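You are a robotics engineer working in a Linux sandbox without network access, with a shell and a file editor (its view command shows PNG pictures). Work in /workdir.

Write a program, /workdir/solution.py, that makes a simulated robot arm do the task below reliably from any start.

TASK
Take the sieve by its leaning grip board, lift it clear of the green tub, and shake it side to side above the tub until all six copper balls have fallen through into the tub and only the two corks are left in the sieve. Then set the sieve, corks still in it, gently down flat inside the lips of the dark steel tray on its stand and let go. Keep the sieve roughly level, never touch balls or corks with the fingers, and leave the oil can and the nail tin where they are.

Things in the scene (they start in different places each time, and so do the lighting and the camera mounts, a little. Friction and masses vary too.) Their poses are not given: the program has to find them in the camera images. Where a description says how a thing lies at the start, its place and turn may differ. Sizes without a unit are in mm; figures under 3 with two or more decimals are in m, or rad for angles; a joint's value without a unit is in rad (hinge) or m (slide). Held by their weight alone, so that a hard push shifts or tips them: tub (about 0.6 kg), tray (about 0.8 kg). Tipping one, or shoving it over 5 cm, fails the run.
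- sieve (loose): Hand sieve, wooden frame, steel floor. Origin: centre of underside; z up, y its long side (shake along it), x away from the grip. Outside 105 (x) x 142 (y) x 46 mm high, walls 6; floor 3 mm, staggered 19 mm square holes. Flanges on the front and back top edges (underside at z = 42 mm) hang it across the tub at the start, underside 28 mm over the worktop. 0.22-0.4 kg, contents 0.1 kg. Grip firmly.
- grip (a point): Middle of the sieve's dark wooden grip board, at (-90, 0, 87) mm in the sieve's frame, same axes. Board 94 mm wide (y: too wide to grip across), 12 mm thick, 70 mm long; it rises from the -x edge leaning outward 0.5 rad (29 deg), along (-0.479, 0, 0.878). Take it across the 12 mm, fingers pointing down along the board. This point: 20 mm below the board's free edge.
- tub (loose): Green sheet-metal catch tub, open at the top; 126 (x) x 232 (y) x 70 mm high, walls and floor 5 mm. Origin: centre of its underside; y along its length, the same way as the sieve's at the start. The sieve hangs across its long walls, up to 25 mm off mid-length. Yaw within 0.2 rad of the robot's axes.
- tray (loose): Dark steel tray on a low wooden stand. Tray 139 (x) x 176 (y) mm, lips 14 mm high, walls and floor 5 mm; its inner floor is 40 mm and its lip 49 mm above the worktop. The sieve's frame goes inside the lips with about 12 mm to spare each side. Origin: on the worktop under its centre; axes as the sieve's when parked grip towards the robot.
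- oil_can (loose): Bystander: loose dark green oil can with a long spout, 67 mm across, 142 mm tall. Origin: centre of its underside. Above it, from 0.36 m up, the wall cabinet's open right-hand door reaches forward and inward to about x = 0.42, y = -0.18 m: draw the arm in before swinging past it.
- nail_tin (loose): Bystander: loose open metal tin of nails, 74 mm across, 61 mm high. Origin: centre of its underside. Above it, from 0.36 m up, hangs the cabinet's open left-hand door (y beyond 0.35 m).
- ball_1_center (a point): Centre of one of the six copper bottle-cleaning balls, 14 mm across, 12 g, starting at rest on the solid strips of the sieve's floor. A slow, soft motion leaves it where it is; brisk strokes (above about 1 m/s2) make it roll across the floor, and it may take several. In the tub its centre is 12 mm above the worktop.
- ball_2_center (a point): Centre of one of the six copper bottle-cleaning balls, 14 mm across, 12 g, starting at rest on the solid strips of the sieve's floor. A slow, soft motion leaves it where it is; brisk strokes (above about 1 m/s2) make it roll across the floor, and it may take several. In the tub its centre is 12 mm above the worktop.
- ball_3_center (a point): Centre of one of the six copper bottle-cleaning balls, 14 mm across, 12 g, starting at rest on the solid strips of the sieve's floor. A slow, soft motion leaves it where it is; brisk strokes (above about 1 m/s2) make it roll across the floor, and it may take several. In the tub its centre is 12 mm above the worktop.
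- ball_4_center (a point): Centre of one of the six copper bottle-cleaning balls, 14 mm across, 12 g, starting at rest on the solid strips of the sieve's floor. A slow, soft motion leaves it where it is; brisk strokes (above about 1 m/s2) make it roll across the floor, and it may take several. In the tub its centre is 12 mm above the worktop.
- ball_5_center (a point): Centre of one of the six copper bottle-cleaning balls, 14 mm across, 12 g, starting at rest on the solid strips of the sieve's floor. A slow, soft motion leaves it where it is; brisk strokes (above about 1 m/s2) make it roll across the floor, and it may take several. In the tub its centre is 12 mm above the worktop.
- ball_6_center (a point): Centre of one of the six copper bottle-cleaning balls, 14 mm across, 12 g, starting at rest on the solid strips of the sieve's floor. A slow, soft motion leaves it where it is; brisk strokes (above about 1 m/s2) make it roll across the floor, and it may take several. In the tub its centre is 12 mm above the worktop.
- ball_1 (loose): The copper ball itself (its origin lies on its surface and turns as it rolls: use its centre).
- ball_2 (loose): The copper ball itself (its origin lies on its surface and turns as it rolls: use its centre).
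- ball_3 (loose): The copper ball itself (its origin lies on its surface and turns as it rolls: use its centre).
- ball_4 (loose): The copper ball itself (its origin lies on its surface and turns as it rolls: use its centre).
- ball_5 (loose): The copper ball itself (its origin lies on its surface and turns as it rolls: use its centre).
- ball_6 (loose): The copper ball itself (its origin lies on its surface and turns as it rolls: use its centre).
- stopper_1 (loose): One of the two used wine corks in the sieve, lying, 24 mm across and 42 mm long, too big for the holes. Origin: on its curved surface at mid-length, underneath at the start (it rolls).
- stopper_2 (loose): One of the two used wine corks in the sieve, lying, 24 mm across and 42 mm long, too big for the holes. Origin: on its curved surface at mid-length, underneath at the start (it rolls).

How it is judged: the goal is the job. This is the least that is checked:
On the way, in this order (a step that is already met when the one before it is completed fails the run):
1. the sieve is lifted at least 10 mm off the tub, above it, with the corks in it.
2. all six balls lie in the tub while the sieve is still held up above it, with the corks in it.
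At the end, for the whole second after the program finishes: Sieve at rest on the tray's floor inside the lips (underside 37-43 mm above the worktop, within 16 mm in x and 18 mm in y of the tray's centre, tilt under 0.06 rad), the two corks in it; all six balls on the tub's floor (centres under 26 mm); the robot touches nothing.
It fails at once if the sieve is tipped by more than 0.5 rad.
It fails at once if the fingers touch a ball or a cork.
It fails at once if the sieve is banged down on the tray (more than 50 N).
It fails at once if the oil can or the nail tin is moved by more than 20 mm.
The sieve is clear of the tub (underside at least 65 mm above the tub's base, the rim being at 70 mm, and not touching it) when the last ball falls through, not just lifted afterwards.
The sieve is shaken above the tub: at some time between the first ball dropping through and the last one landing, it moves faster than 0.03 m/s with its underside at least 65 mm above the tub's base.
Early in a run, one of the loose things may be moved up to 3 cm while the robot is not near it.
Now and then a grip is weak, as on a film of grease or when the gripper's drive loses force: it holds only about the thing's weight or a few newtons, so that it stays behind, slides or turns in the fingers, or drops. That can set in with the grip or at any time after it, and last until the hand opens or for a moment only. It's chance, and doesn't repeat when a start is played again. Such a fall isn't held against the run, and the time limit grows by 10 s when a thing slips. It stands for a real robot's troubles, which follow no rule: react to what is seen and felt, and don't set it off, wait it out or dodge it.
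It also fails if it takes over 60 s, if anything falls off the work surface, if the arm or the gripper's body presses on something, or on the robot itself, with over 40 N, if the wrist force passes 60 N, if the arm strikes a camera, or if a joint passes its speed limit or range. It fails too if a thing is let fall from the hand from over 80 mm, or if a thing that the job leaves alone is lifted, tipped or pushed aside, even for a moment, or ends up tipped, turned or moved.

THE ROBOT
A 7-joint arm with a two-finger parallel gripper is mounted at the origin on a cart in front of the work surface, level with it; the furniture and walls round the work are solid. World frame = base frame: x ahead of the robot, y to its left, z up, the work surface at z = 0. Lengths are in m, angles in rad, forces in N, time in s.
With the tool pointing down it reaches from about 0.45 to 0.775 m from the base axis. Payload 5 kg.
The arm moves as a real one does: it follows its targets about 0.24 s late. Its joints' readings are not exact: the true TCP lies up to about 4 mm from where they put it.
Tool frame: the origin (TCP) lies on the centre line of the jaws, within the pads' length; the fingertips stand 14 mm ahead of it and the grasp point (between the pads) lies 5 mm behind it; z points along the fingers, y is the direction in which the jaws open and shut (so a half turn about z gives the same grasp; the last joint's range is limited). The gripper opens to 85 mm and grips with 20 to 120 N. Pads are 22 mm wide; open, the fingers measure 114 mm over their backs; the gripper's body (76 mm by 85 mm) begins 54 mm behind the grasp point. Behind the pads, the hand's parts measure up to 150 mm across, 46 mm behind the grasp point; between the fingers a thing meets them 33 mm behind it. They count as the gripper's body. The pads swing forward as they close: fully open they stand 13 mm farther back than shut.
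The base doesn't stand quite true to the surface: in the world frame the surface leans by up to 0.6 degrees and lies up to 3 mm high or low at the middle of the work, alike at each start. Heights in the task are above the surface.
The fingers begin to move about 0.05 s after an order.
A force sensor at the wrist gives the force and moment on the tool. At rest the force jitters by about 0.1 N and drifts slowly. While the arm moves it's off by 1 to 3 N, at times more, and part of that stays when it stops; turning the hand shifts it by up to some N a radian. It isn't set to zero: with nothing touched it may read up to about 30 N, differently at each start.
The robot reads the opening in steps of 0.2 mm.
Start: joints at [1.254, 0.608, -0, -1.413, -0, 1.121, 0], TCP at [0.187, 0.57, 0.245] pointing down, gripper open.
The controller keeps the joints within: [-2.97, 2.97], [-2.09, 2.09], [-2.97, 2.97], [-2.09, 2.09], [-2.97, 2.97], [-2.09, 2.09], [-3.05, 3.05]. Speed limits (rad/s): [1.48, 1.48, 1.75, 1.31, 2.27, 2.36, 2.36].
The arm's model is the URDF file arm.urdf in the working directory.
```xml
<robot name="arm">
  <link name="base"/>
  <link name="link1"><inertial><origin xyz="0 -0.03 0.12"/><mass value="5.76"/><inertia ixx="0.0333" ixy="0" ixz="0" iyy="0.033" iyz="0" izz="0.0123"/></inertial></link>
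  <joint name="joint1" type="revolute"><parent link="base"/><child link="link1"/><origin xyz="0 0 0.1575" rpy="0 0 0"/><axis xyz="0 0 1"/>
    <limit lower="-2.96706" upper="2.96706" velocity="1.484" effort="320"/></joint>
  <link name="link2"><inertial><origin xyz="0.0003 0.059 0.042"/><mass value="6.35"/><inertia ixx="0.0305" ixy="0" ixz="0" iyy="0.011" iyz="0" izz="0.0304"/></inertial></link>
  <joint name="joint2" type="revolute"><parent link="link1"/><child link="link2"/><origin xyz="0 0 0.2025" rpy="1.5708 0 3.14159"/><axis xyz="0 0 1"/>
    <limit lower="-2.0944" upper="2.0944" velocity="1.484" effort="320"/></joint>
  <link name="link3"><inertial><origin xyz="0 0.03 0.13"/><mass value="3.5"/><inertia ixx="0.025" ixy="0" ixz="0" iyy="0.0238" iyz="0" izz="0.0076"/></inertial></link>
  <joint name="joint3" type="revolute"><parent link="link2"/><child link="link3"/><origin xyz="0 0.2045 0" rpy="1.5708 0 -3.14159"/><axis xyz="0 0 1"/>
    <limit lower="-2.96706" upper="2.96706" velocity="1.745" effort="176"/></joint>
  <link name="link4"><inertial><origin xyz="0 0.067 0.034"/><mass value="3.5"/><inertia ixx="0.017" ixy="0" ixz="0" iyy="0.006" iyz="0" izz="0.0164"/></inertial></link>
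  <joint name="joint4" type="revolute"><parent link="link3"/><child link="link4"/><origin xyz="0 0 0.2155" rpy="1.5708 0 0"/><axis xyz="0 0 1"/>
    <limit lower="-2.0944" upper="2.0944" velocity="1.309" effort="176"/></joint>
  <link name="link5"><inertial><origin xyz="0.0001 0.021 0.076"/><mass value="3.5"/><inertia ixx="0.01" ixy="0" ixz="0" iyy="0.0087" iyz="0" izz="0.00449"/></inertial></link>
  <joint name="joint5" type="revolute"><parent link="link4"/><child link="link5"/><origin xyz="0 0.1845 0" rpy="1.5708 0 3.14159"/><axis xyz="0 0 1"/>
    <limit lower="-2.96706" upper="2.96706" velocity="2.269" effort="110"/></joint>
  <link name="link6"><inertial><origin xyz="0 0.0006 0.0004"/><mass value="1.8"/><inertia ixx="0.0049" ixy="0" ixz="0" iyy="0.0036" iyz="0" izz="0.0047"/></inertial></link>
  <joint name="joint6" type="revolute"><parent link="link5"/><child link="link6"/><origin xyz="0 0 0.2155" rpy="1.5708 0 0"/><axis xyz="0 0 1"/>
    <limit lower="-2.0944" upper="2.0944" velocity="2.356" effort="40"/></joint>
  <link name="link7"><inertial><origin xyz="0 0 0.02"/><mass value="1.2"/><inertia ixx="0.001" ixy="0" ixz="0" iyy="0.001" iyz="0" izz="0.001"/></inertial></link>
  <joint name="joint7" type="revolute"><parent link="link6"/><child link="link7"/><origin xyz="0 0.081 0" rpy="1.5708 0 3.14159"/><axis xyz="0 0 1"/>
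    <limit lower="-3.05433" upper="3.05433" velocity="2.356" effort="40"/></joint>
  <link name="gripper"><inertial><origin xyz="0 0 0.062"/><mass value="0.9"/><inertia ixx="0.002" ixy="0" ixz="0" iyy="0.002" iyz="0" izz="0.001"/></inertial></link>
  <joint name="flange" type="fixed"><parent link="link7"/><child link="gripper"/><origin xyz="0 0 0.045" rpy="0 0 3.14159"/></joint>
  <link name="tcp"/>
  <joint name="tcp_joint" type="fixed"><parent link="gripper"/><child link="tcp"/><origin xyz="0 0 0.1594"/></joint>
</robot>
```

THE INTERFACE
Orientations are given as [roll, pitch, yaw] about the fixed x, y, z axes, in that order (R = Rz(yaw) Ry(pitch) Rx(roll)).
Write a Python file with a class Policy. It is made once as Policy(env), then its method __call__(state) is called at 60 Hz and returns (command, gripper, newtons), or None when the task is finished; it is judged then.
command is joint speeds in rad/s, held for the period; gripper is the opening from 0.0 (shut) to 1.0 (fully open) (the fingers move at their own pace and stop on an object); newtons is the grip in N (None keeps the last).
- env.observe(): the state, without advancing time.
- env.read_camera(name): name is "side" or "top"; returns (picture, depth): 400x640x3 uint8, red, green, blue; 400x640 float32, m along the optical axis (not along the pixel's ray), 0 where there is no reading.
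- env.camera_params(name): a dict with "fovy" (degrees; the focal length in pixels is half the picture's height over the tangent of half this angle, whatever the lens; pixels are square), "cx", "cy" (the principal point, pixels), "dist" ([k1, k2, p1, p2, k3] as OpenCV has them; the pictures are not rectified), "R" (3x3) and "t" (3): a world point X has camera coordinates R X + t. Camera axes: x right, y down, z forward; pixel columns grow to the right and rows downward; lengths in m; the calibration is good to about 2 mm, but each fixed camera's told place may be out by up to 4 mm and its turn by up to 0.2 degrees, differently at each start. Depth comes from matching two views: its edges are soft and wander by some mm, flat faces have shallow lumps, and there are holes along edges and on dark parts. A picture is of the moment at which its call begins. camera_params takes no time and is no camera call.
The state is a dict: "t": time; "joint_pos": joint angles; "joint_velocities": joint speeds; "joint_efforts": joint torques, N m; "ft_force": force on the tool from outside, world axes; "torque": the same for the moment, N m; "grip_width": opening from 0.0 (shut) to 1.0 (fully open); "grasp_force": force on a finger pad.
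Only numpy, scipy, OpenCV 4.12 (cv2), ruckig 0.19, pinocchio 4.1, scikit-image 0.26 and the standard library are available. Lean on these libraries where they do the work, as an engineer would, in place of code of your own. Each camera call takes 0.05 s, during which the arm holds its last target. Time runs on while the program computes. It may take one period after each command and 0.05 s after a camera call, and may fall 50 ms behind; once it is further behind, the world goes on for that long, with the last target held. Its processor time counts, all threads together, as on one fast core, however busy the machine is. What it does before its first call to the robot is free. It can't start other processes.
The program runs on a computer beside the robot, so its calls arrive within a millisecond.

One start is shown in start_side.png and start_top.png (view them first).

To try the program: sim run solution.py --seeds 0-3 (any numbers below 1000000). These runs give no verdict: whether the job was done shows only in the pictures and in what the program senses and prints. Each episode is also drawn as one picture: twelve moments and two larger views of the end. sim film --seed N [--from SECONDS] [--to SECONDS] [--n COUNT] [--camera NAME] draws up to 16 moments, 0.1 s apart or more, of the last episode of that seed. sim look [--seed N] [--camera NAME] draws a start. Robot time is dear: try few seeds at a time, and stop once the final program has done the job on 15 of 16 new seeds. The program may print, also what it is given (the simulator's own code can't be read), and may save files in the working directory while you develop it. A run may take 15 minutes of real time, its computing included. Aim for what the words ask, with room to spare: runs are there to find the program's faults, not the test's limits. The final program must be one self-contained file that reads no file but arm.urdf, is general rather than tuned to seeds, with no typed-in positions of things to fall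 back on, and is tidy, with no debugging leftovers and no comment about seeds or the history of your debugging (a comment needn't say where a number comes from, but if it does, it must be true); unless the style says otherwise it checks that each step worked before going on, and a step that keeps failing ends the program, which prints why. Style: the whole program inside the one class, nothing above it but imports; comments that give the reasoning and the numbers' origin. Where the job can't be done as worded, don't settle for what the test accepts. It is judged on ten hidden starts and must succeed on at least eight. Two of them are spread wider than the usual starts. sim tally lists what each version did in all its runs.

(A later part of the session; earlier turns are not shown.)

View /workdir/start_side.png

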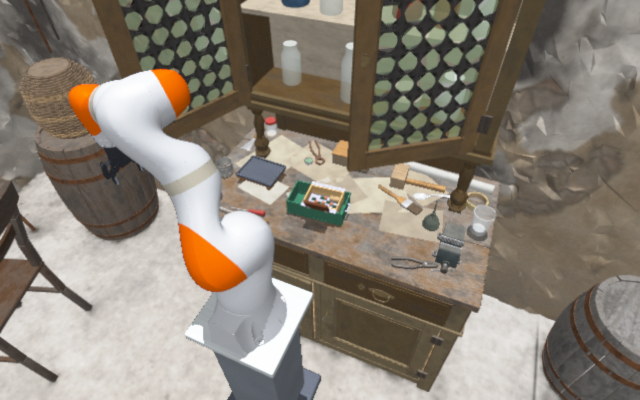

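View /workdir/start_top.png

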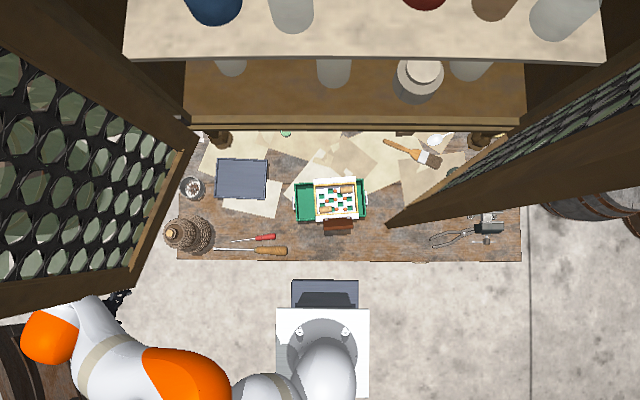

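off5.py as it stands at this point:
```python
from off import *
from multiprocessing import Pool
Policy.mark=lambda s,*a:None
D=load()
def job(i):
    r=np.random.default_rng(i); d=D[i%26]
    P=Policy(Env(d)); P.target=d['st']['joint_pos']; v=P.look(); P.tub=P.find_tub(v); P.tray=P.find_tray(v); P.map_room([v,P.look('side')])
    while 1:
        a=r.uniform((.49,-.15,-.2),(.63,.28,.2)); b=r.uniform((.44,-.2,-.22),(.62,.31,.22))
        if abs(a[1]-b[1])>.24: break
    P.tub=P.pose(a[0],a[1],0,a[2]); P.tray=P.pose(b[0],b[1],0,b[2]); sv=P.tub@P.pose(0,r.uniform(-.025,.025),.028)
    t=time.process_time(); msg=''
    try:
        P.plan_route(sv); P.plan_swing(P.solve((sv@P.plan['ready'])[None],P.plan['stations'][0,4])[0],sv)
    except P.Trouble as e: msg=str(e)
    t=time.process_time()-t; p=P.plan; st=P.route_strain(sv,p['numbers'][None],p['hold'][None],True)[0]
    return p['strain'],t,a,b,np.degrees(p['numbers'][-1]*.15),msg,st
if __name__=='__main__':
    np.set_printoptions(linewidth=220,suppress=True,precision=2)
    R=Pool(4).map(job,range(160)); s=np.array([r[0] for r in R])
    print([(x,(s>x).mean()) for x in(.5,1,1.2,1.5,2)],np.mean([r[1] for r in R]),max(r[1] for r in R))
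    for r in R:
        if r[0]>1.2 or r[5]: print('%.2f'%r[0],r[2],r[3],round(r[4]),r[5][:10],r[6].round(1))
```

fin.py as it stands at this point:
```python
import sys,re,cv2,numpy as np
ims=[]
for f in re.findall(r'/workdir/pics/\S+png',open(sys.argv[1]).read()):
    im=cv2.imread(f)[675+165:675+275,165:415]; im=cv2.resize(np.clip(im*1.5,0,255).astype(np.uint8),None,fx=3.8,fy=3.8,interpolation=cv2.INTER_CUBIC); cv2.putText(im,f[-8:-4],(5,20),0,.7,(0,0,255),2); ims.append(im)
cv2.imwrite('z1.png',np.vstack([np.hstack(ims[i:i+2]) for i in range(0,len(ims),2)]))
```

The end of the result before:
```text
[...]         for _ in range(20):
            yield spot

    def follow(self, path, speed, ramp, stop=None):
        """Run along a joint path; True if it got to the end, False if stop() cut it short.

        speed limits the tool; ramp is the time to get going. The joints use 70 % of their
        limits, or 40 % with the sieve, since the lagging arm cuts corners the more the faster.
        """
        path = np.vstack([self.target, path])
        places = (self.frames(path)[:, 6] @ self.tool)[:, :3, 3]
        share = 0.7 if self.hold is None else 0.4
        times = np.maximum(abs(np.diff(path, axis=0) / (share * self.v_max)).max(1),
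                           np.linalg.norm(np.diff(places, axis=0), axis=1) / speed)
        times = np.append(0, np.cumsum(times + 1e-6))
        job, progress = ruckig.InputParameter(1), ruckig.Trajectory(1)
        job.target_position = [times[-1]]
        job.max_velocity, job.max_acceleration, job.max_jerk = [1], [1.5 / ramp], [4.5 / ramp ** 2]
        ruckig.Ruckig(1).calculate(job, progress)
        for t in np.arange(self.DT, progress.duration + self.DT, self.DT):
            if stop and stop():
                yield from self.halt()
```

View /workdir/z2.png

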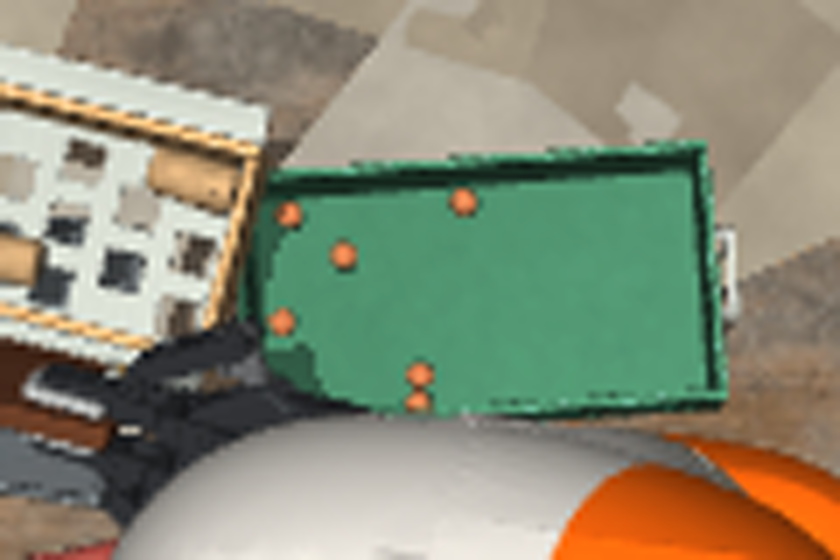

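```bash
cd /workdir && head -5 off.py; OMP_NUM_THREADS=1 python3 off5.py | cut -c1-110 | grep -v '^ '
```

```text
import numpy as np, pickle, glob, cv2, time, importlib
from v import load
from solution import Policy
class Env:
    def __init__(s,d): s.d=d; s.i=0
[(0.5, np.float64(0.8625)), (1, np.float64(0.08125)), (1.2, np.float64(0.0375)), (1.5, np.float64(0.0375)), (2
1.79 [ 0.62 -0.12  0.07] [ 0.53  0.15 -0.2 ] -74  [0.  0.3 0.  0.9 0.3 1.8 0.2 0.  0.2 0.5 0.  0.1 0.9 0.  0. 
2.76 [ 0.61 -0.14 -0.01] [ 0.45  0.23 -0.11] 67 no grasp o [0.  0.  0.  0.  2.8 2.6 0.  0.  0.  2.6 0.  0.  1.
1.71 [ 0.49  0.25 -0.17] [ 0.62 -0.14 -0.17] -90  [1.7 0.9 0.5 0.  0.8 1.7 1.2 0.9 0.  0.2 1.1 0.  0.  1.2 0.2
3.16 [ 0.59 -0.01  0.07] [ 0.44  0.26 -0.21] 60 no grasp o [0.  0.  0.  1.5 2.9 2.9 0.  0.  1.1 3.2 0.  0.6 3.
3.48 [ 0.5  -0.08  0.05] [ 0.46  0.3  -0.19] 77 no grasp o [0.  0.  0.  0.4 2.8 3.5 0.  0.  0.1 2.  0.  0.2 2.
1.90 [ 0.49  0.24 -0.03] [ 0.53 -0.18  0.2 ] -79 no grasp o [1.9 0.8 0.5 0.  0.1 1.  1.1 0.8 0.  0.  0.9 0.  0
```

```bash
cd /workdir && sim run solution.py --seeds 3000-3007 > r.txt; grep -v drawn r.txt | sed 's/peaks (.*limit)//'; python3 fin.py r.txt; sim tally | tail -1
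```

View /workdir/z1.png

```text
seed 3000: ran (30.43 s, 2.58 s of it while the program computed)
  : {'wrist_N': 6.76, 'joint_speed': 0.7}
  printed:
    Done: the sieve is parked, and no ball is seen in it.
seed 3001: ran (28.91 s, 2.16 s of it while the program computed)
  : {'wrist_N': 5.72, 'joint_speed': 0.7}
  printed:
    Done: the sieve is parked, and no ball is seen in it.
seed 3002: ran (30.47 s, 2.26 s of it while the program computed)
  : {'wrist_N': 8.89, 'joint_speed': 0.7}
  printed:
    Done: the sieve is parked, and no ball is seen in it.
seed 3003: ran (29.36 s, 1.84 s of it while the program computed)
  : {'wrist_N': 5.11, 'joint_speed': 0.69}
  printed:
    Done: the sieve is parked, and no ball is seen in it.
seed 3004: ran (26.67 s, 1.38 s of it while the program computed)
  : {'wrist_N': 5.53, 'joint_speed': 0.7}
  printed:
    Done: the sieve is parked, and no ball is seen in it.
seed 3005: ran (30.42 s, 2.45 s of it while the program computed)
  : {'wrist_N': 10.87, 'joint_speed': 0.7}
  printed:
    Done: the sieve is parked, and no ball is seen in it.
seed 3006: ran (29.9 s, 3.12 s of it while the program computed)
  : {'wrist_N': 10.05, 'joint_speed': 0.7}
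  printed:
    Done: the sieve is parked, and no ball is seen in it.
seed 3007: ran (31.36 s, 3.19 s of it while the program computed)
  : {'wrist_N': 10.16, 'joint_speed': 0.7}
  printed:
    Done: the sieve is parked, and no ball is seen in it.
8 run
version 15, solution.py as it stands: 8 runs, on seeds 3000-3007; peak wrist force 11 N, highest fall 78 mm, largest shift of a thing to be left alone 0 mm
```

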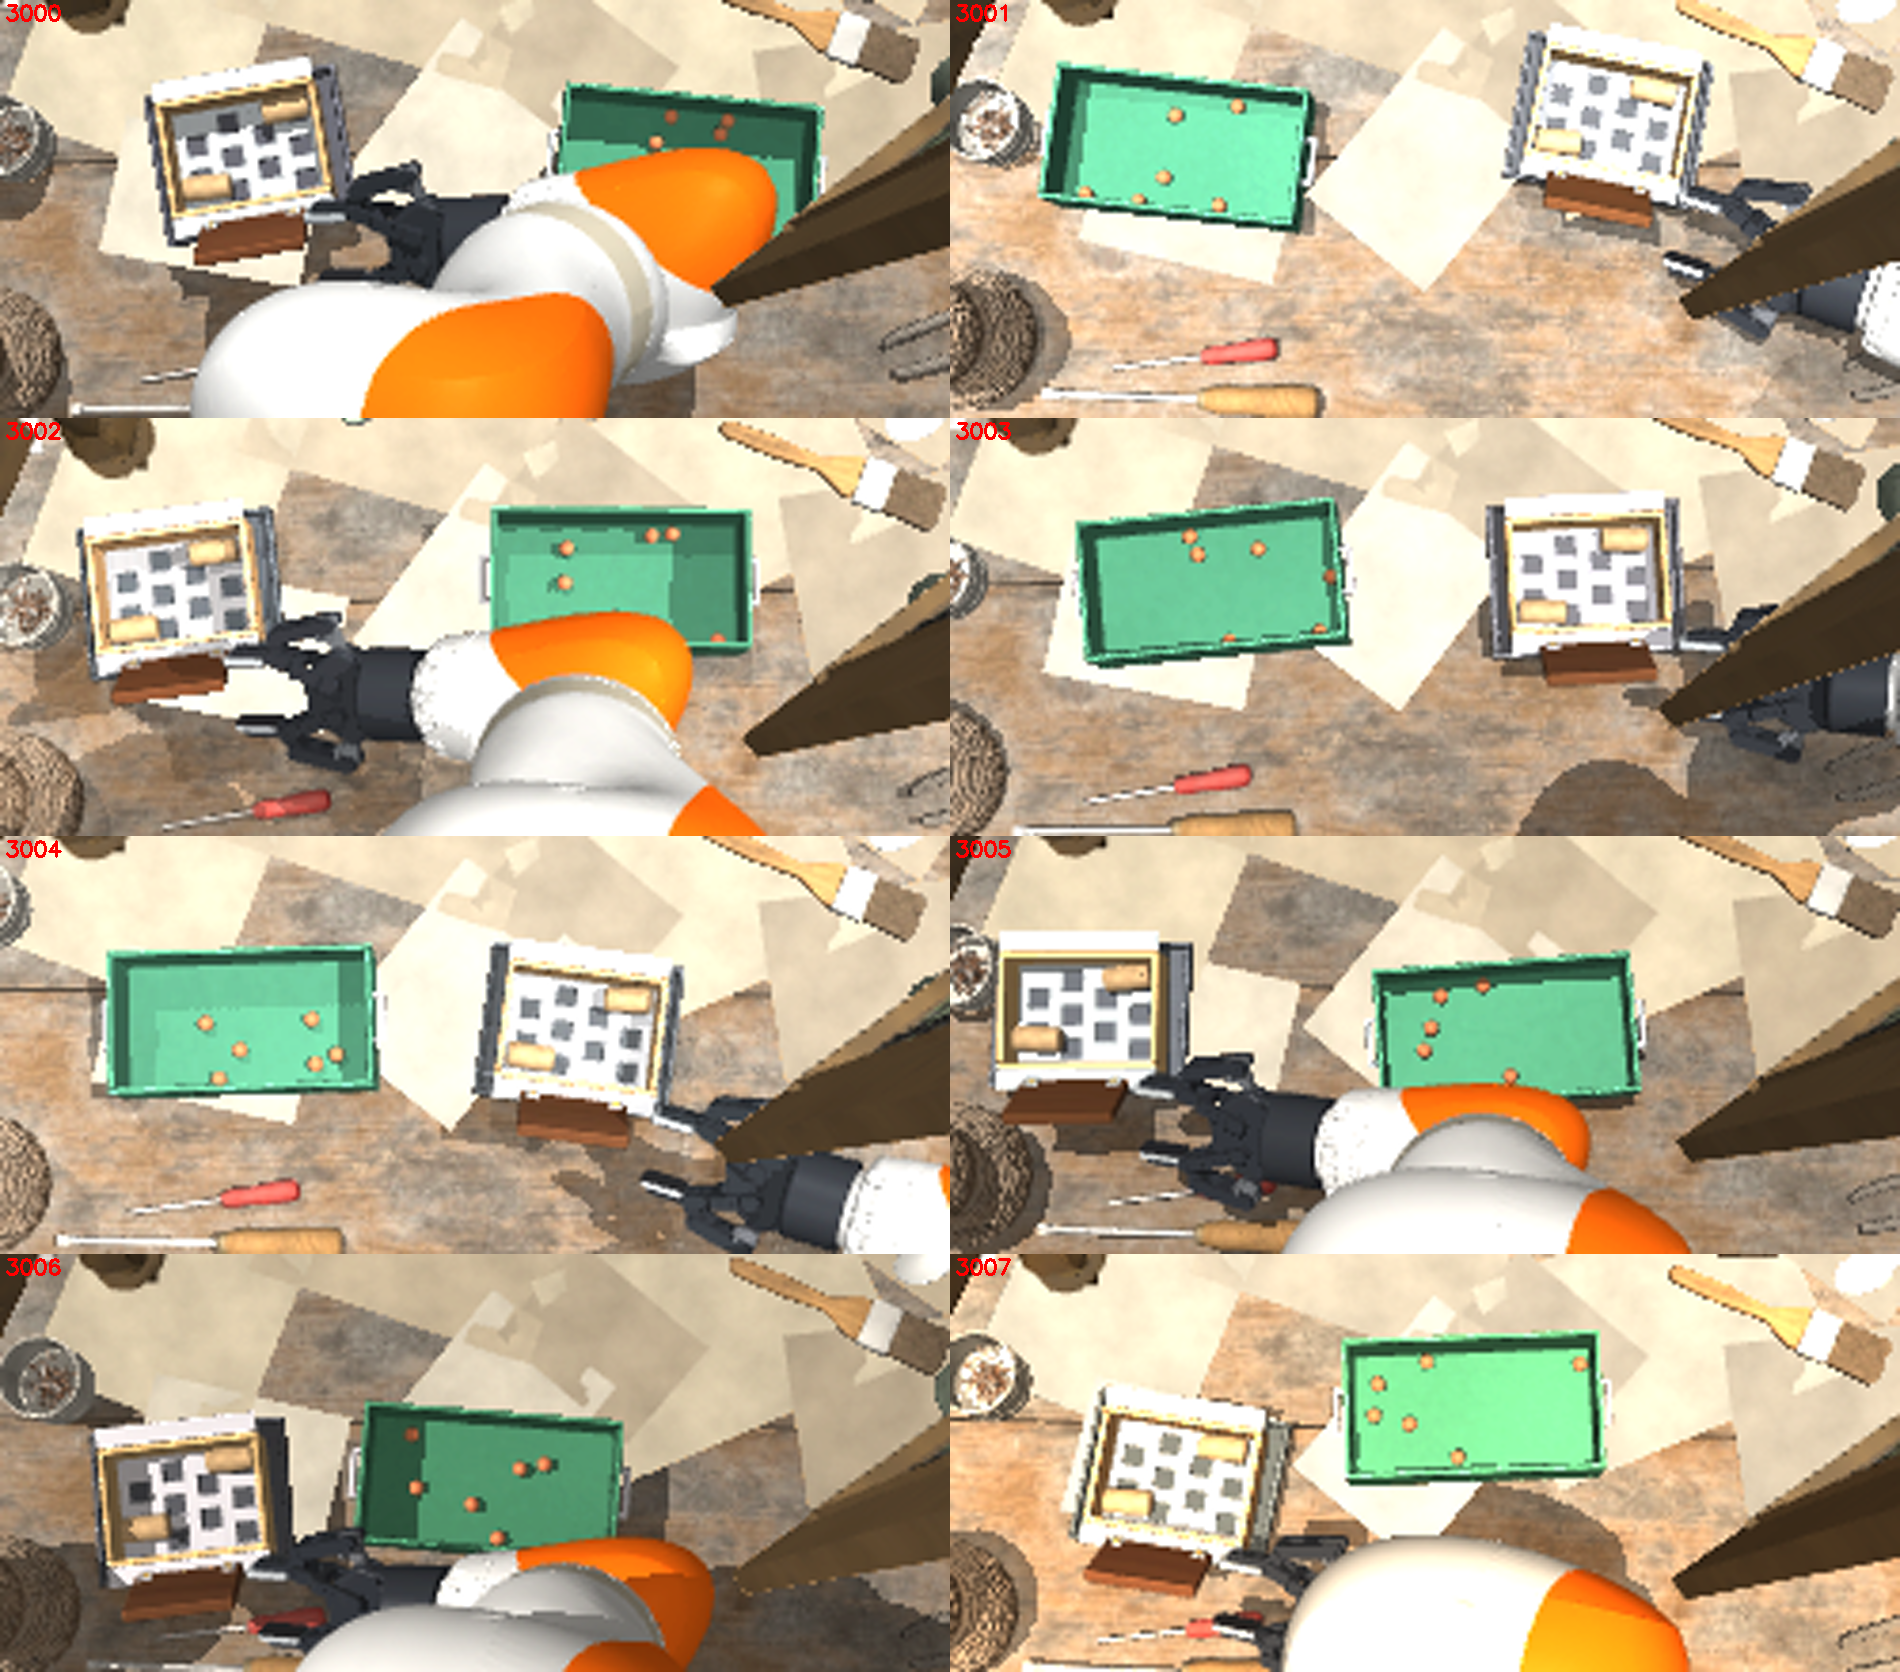

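```bash
cd /workdir && cat > cnt.py <<'E'
import sys,re,subprocess,cv2,numpy as np
rows=[]
for a in sys.argv[1:]:
    s,t=a.split(':'); t=float(t)
    o=subprocess.run(f'sim film --seed {s} --from {t-9.6} --to {t-7.2} --n 4 --camera top',shell=True,capture_output=True,text=True).stdout
    im=cv2.imread(re.search(r'/\S+png',o).group())
    r=np.hstack([im[y+170:y+260,x+260:x+390] for y in(0,450) for x in(0,600)])
    r=cv2.resize(np.clip(r*1.3,0,255).astype(np.uint8),None,fx=3.7,fy=3.7,interpolation=cv2.INTER_CUBIC); cv2.putText(r,s,(5,20),0,.7,(0,0,255),2); rows.append(r)
cv2.imwrite('z2.png',np.vstack(rows))
E
python3 cnt.py 3000:30.4 3002:30.5 3005:30.4
sim run solution.py --seeds 3008-3015 > r2.txt; grep -v drawn r2.txt | sed 's/peaks (.*limit)//'; python3 fin.py r2.txt; sim tally | tail -1
```

View /workdir/z2.png

View /workdir/z1.png

```text
seed 3008: ran (29.31 s, 2.12 s of it while the program computed)
  : {'wrist_N': 5.87, 'joint_speed': 0.7}
  printed:
    Done: the sieve is parked, and no ball is seen in it.
seed 3009: ran (33.09 s, 3.27 s of it while the program computed)
  : {'wrist_N': 7.39, 'joint_speed': 0.7}
  printed:
    Done: the sieve is parked, and no ball is seen in it.
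seed 3010: ran (28.57 s, 2.1 s of it while the program computed)
  : {'wrist_N': 9.21, 'joint_speed': 0.7}
  printed:
    Done: the sieve is parked, and no ball is seen in it.
seed 3011: ran (31.11 s, 3.14 s of it while the program computed)
  : {'wrist_N': 8.28, 'joint_speed': 0.69}
  printed:
    Done: the sieve is parked, and no ball is seen in it.
seed 3012: ran (29.8 s, 1.87 s of it while the program computed)
  : {'wrist_N': 9.48, 'joint_speed': 0.7}
  printed:
    Done: the sieve is parked, and no ball is seen in it.
seed 3013: ran (30.4 s, 2.98 s of it while the program computed)
  : {'wrist_N': 10.39, 'joint_speed': 0.7}
  printed:
    Done: the sieve is parked, and no ball is seen in it.
seed 3014: ran (31.59 s, 3.19 s of it while the program computed)
  : {'wrist_N': 7.77, 'joint_speed': 0.7}
  printed:
    Done: the sieve is parked, and no ball is seen in it.
seed 3015: ran (30.24 s, 2.39 s of it while the program computed)
  : {'wrist_N': 8.42, 'joint_speed': 0.7}
  printed:
    Done: the sieve is parked, and no ball is seen in it.
8 run
version 15, solution.py as it stands: 16 runs, on seeds 3000-3015; peak wrist force 11 N, highest fall 87 mm, largest shift of a thing to be left alone 0 mm
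```

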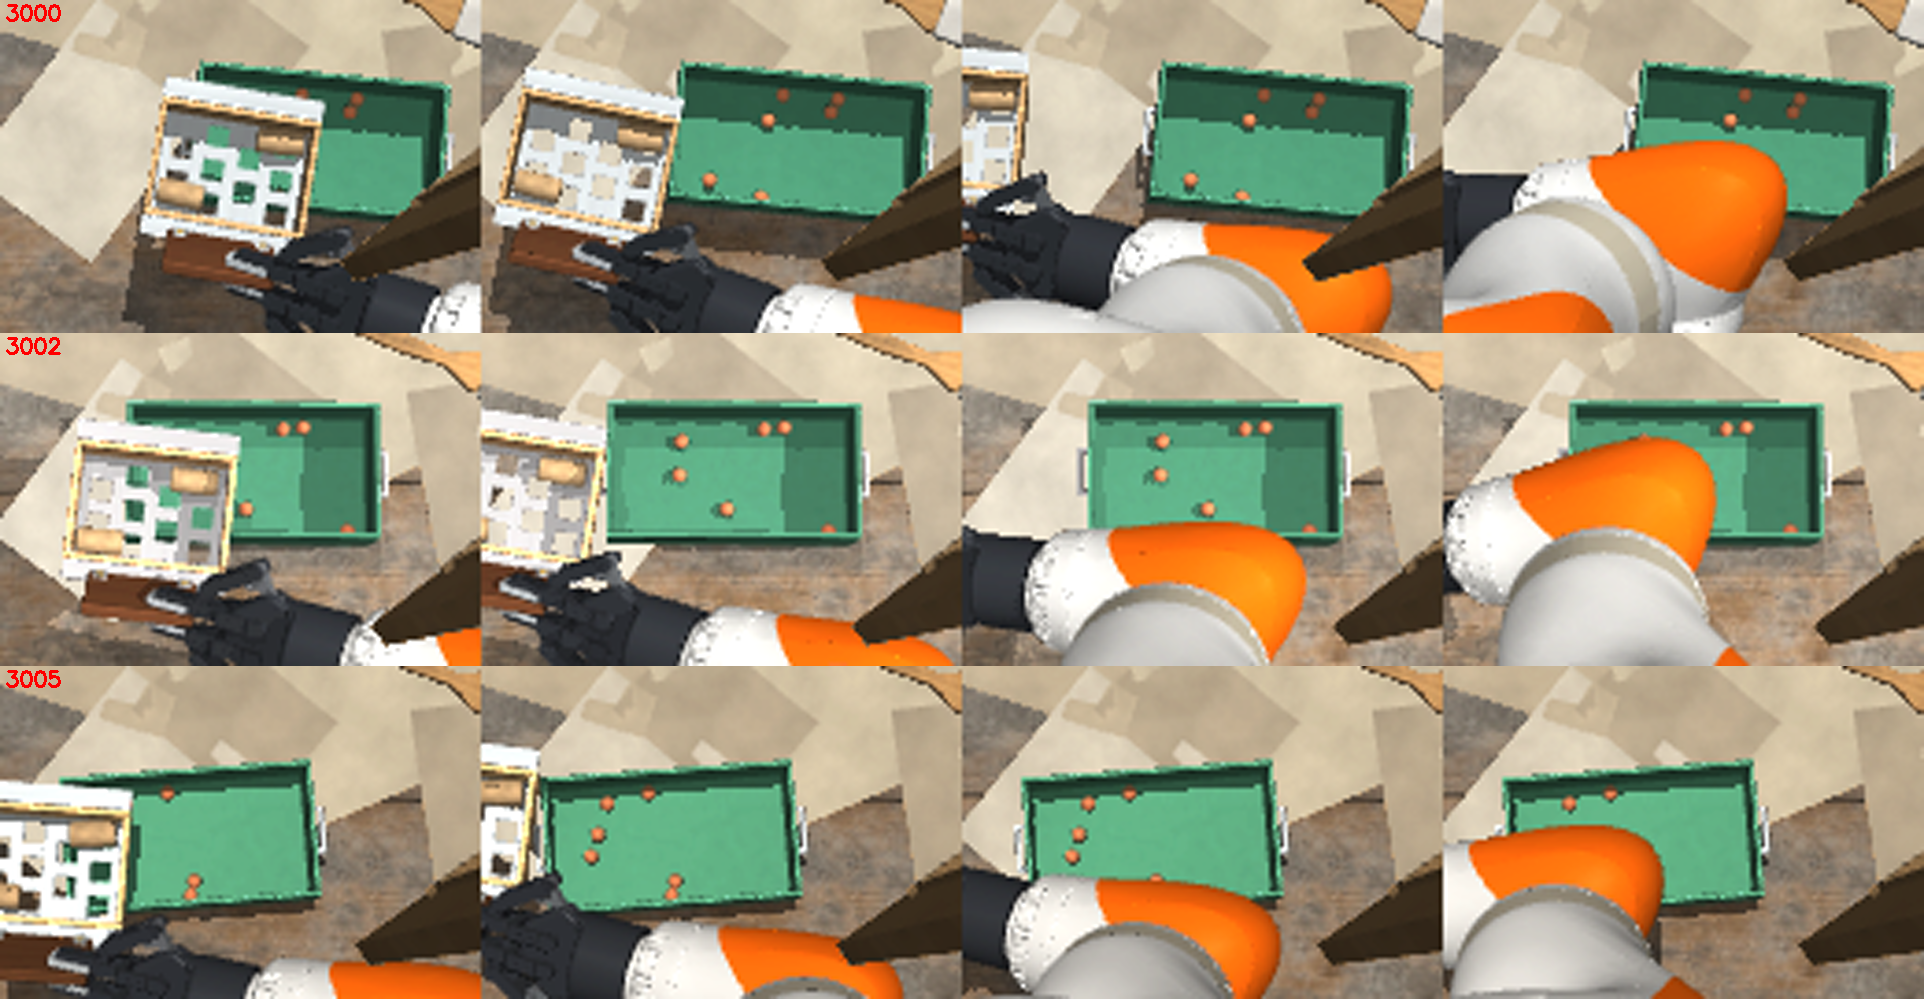

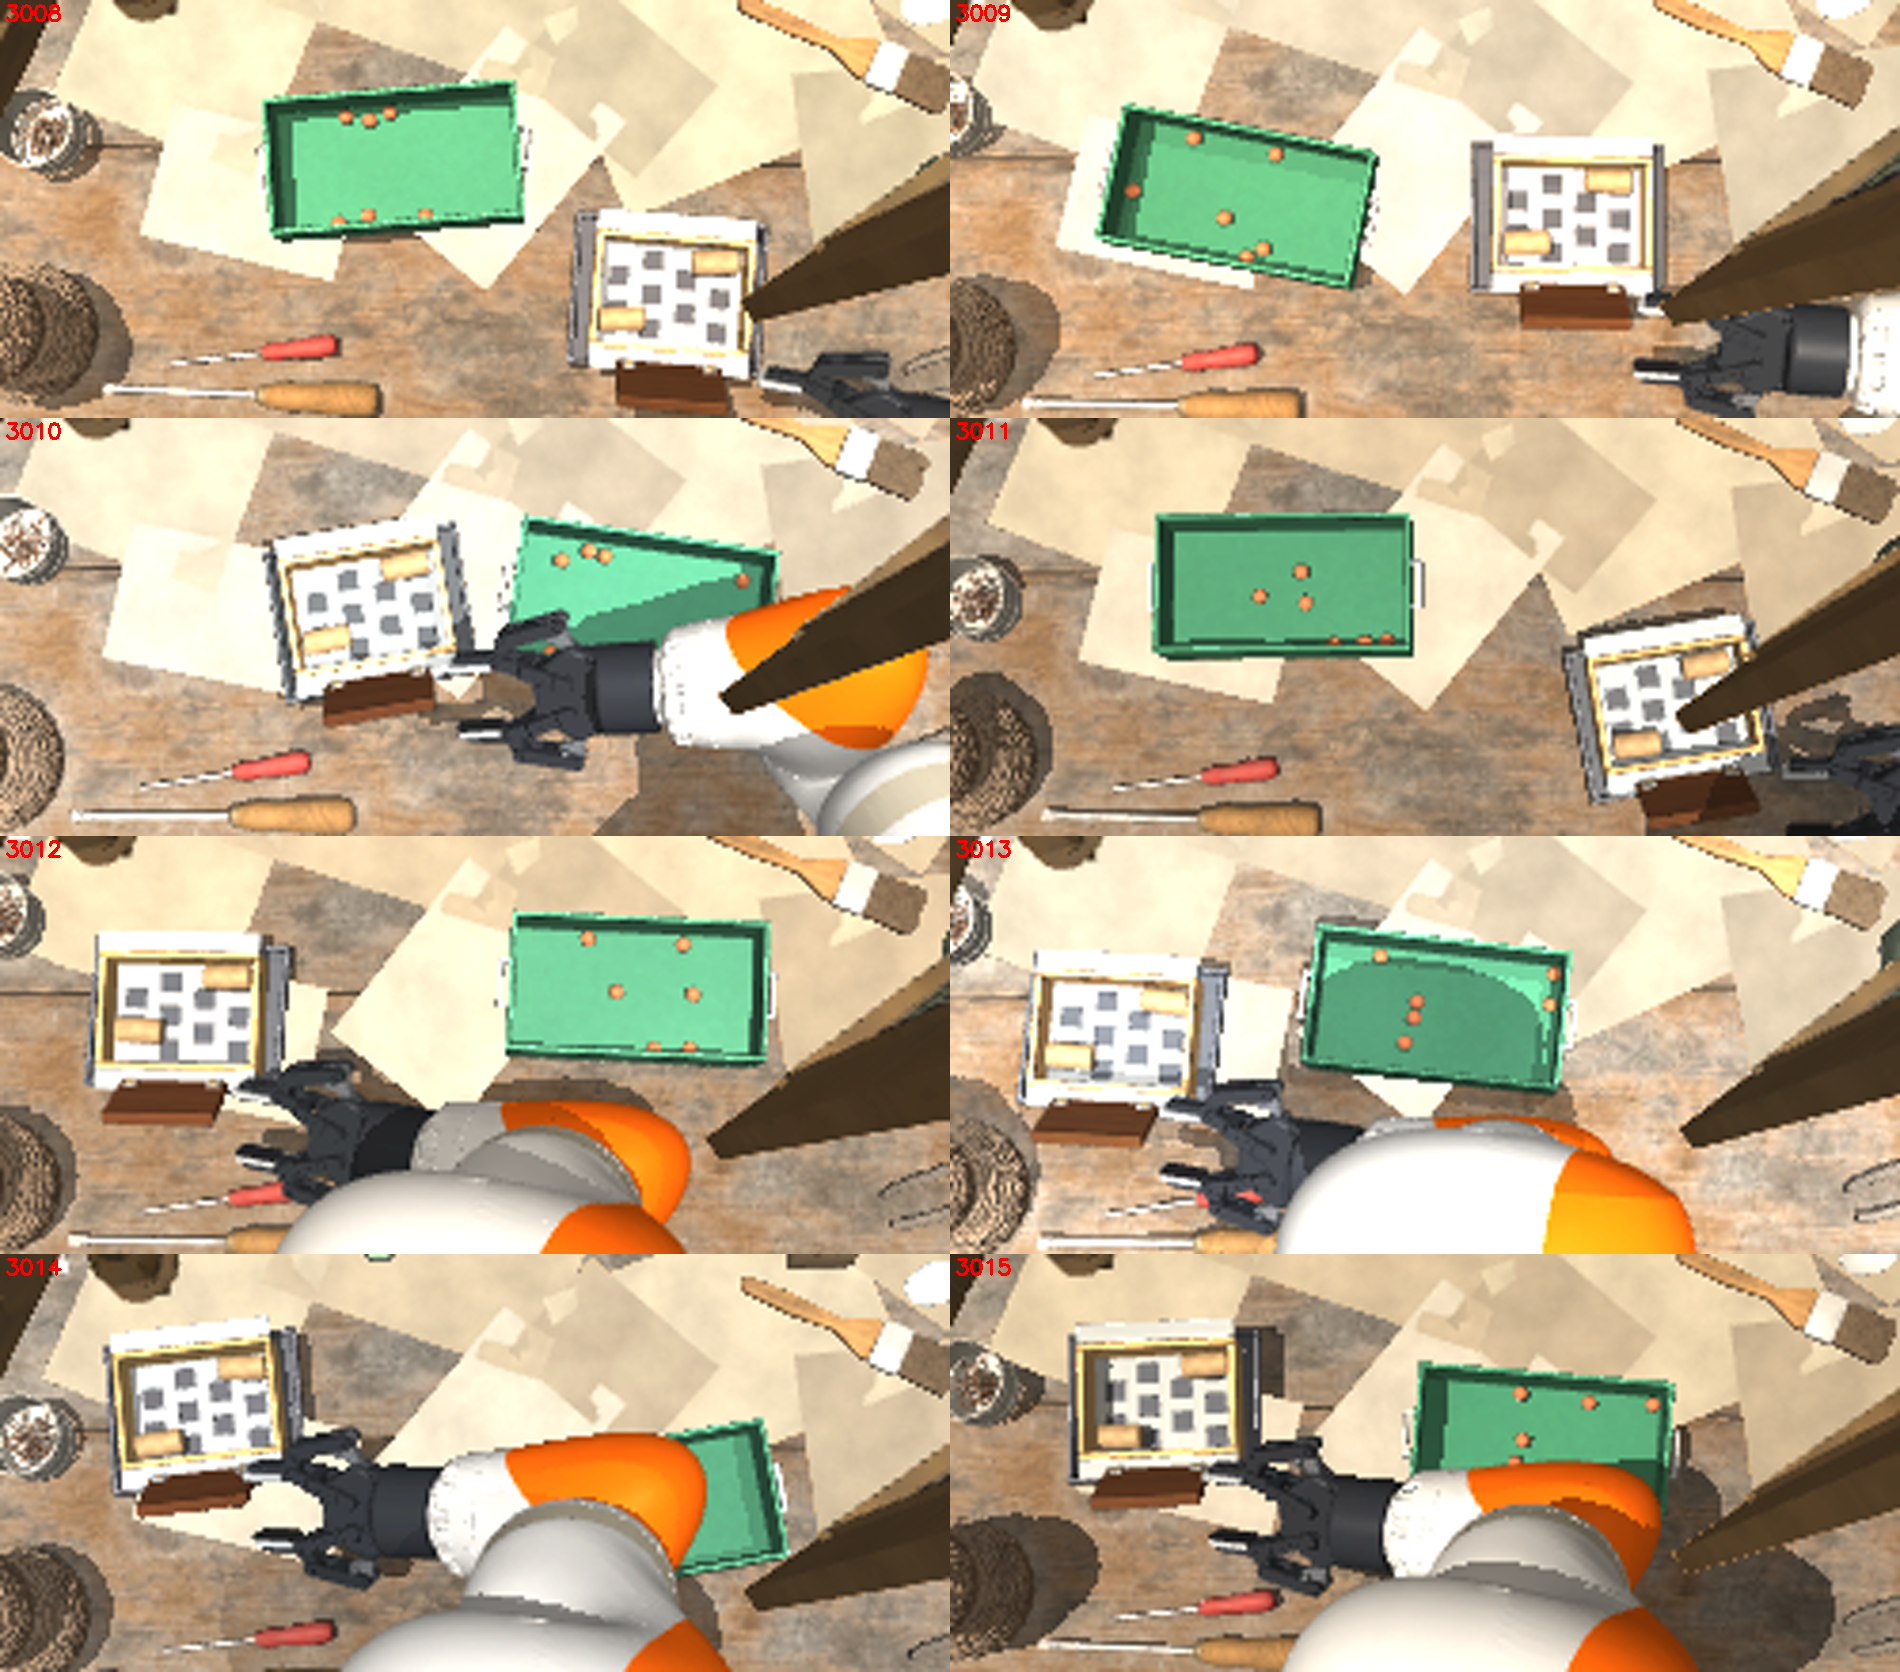

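```bash
cd /workdir && python3 cnt.py 3010:28.2 3014:31.0 3015:30.2; cp z2.png z3.png
cat > lift.py <<'E'
import sys,re,subprocess,cv2,numpy as np
rows=[]
for a in sys.argv[1:]:
    s,t=a.split(':'); t=float(t)
    o=subprocess.run(f'sim film --seed {s} --from {t-20.6} --to {t-16.4} --n 8 --camera top',shell=True,capture_output=True,text=True).stdout
    im=cv2.imread(re.search(r'/\S+png',o).group()); print(s,im.shape); cv2.imwrite(f'l{s}.png',im)
E
python3 lift.py 3008:29.3 3009:33.1 3010:28.6 3011:31.1 3012:29.8 3013:30.4 3014:31.6 3015:30.2
python3 - <<'E'
import pickle
d=pickle.load(open('/workdir/logs/56969189.pkl','rb')); print(d['marks'],d['log'][-1,0],[round(p['t'],1) for p in d['pics']])
E
```

View /workdir/z3.png

```text
3008 (900, 1200, 3)
3009 (900, 1200, 3)
3010 (900, 1200, 3)
3011 (900, 1200, 3)
3012 (900, 1200, 3)
3013 (900, 1200, 3)
3014 (900, 1200, 3)
3015 (900, 1200, 3)
[(0.0, 'tub'), (0.0, 'tray'), (0.0, 'hang'), (0.0, 'plan'), (4.8833, 'tub'), (4.8833, 'tray'), (4.8833, 'ready'), (4.8833, 'plan'), (6.9, 'tub'), (6.9, 'tray'), (6.9, 'ready'), (8.7833, 'close'), (9.7833, 'hold'), (9.7833, 'creep'), (9.7833, 'tub'), (9.7833, 'plan'), (10.2917, 'lift'), (11.6083, 'hold'), (11.6083, 'creep'), (12.725, 'shake'), (15.7583, 'hold'), (15.7583, 'creep'), (15.7583, 'copper'), (16.475, 'shake'), (18.9083, 'hold'), (18.9083, 'creep'), (18.9083, 'copper'), (18.9083, 'tray'), (18.9083, 'plan'), (19.25, 'carry'), (23.25, 'hold'), (23.25, 'creep'), (23.25, 'copper'), (24.5333, 'hold'), (24.5333, 'creep'), (24.5333, 'mouth'), (27.3333, 'down'), (27.9833, 'off'), (29.1667, 'parked'), (29.1667, 'copper')] 29.1667 [0.0, 0.0, 4.9, 6.9, 9.8, 11.6, 15.8, 18.9, 18.9, 23.2, 24.5, 29.2]
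```

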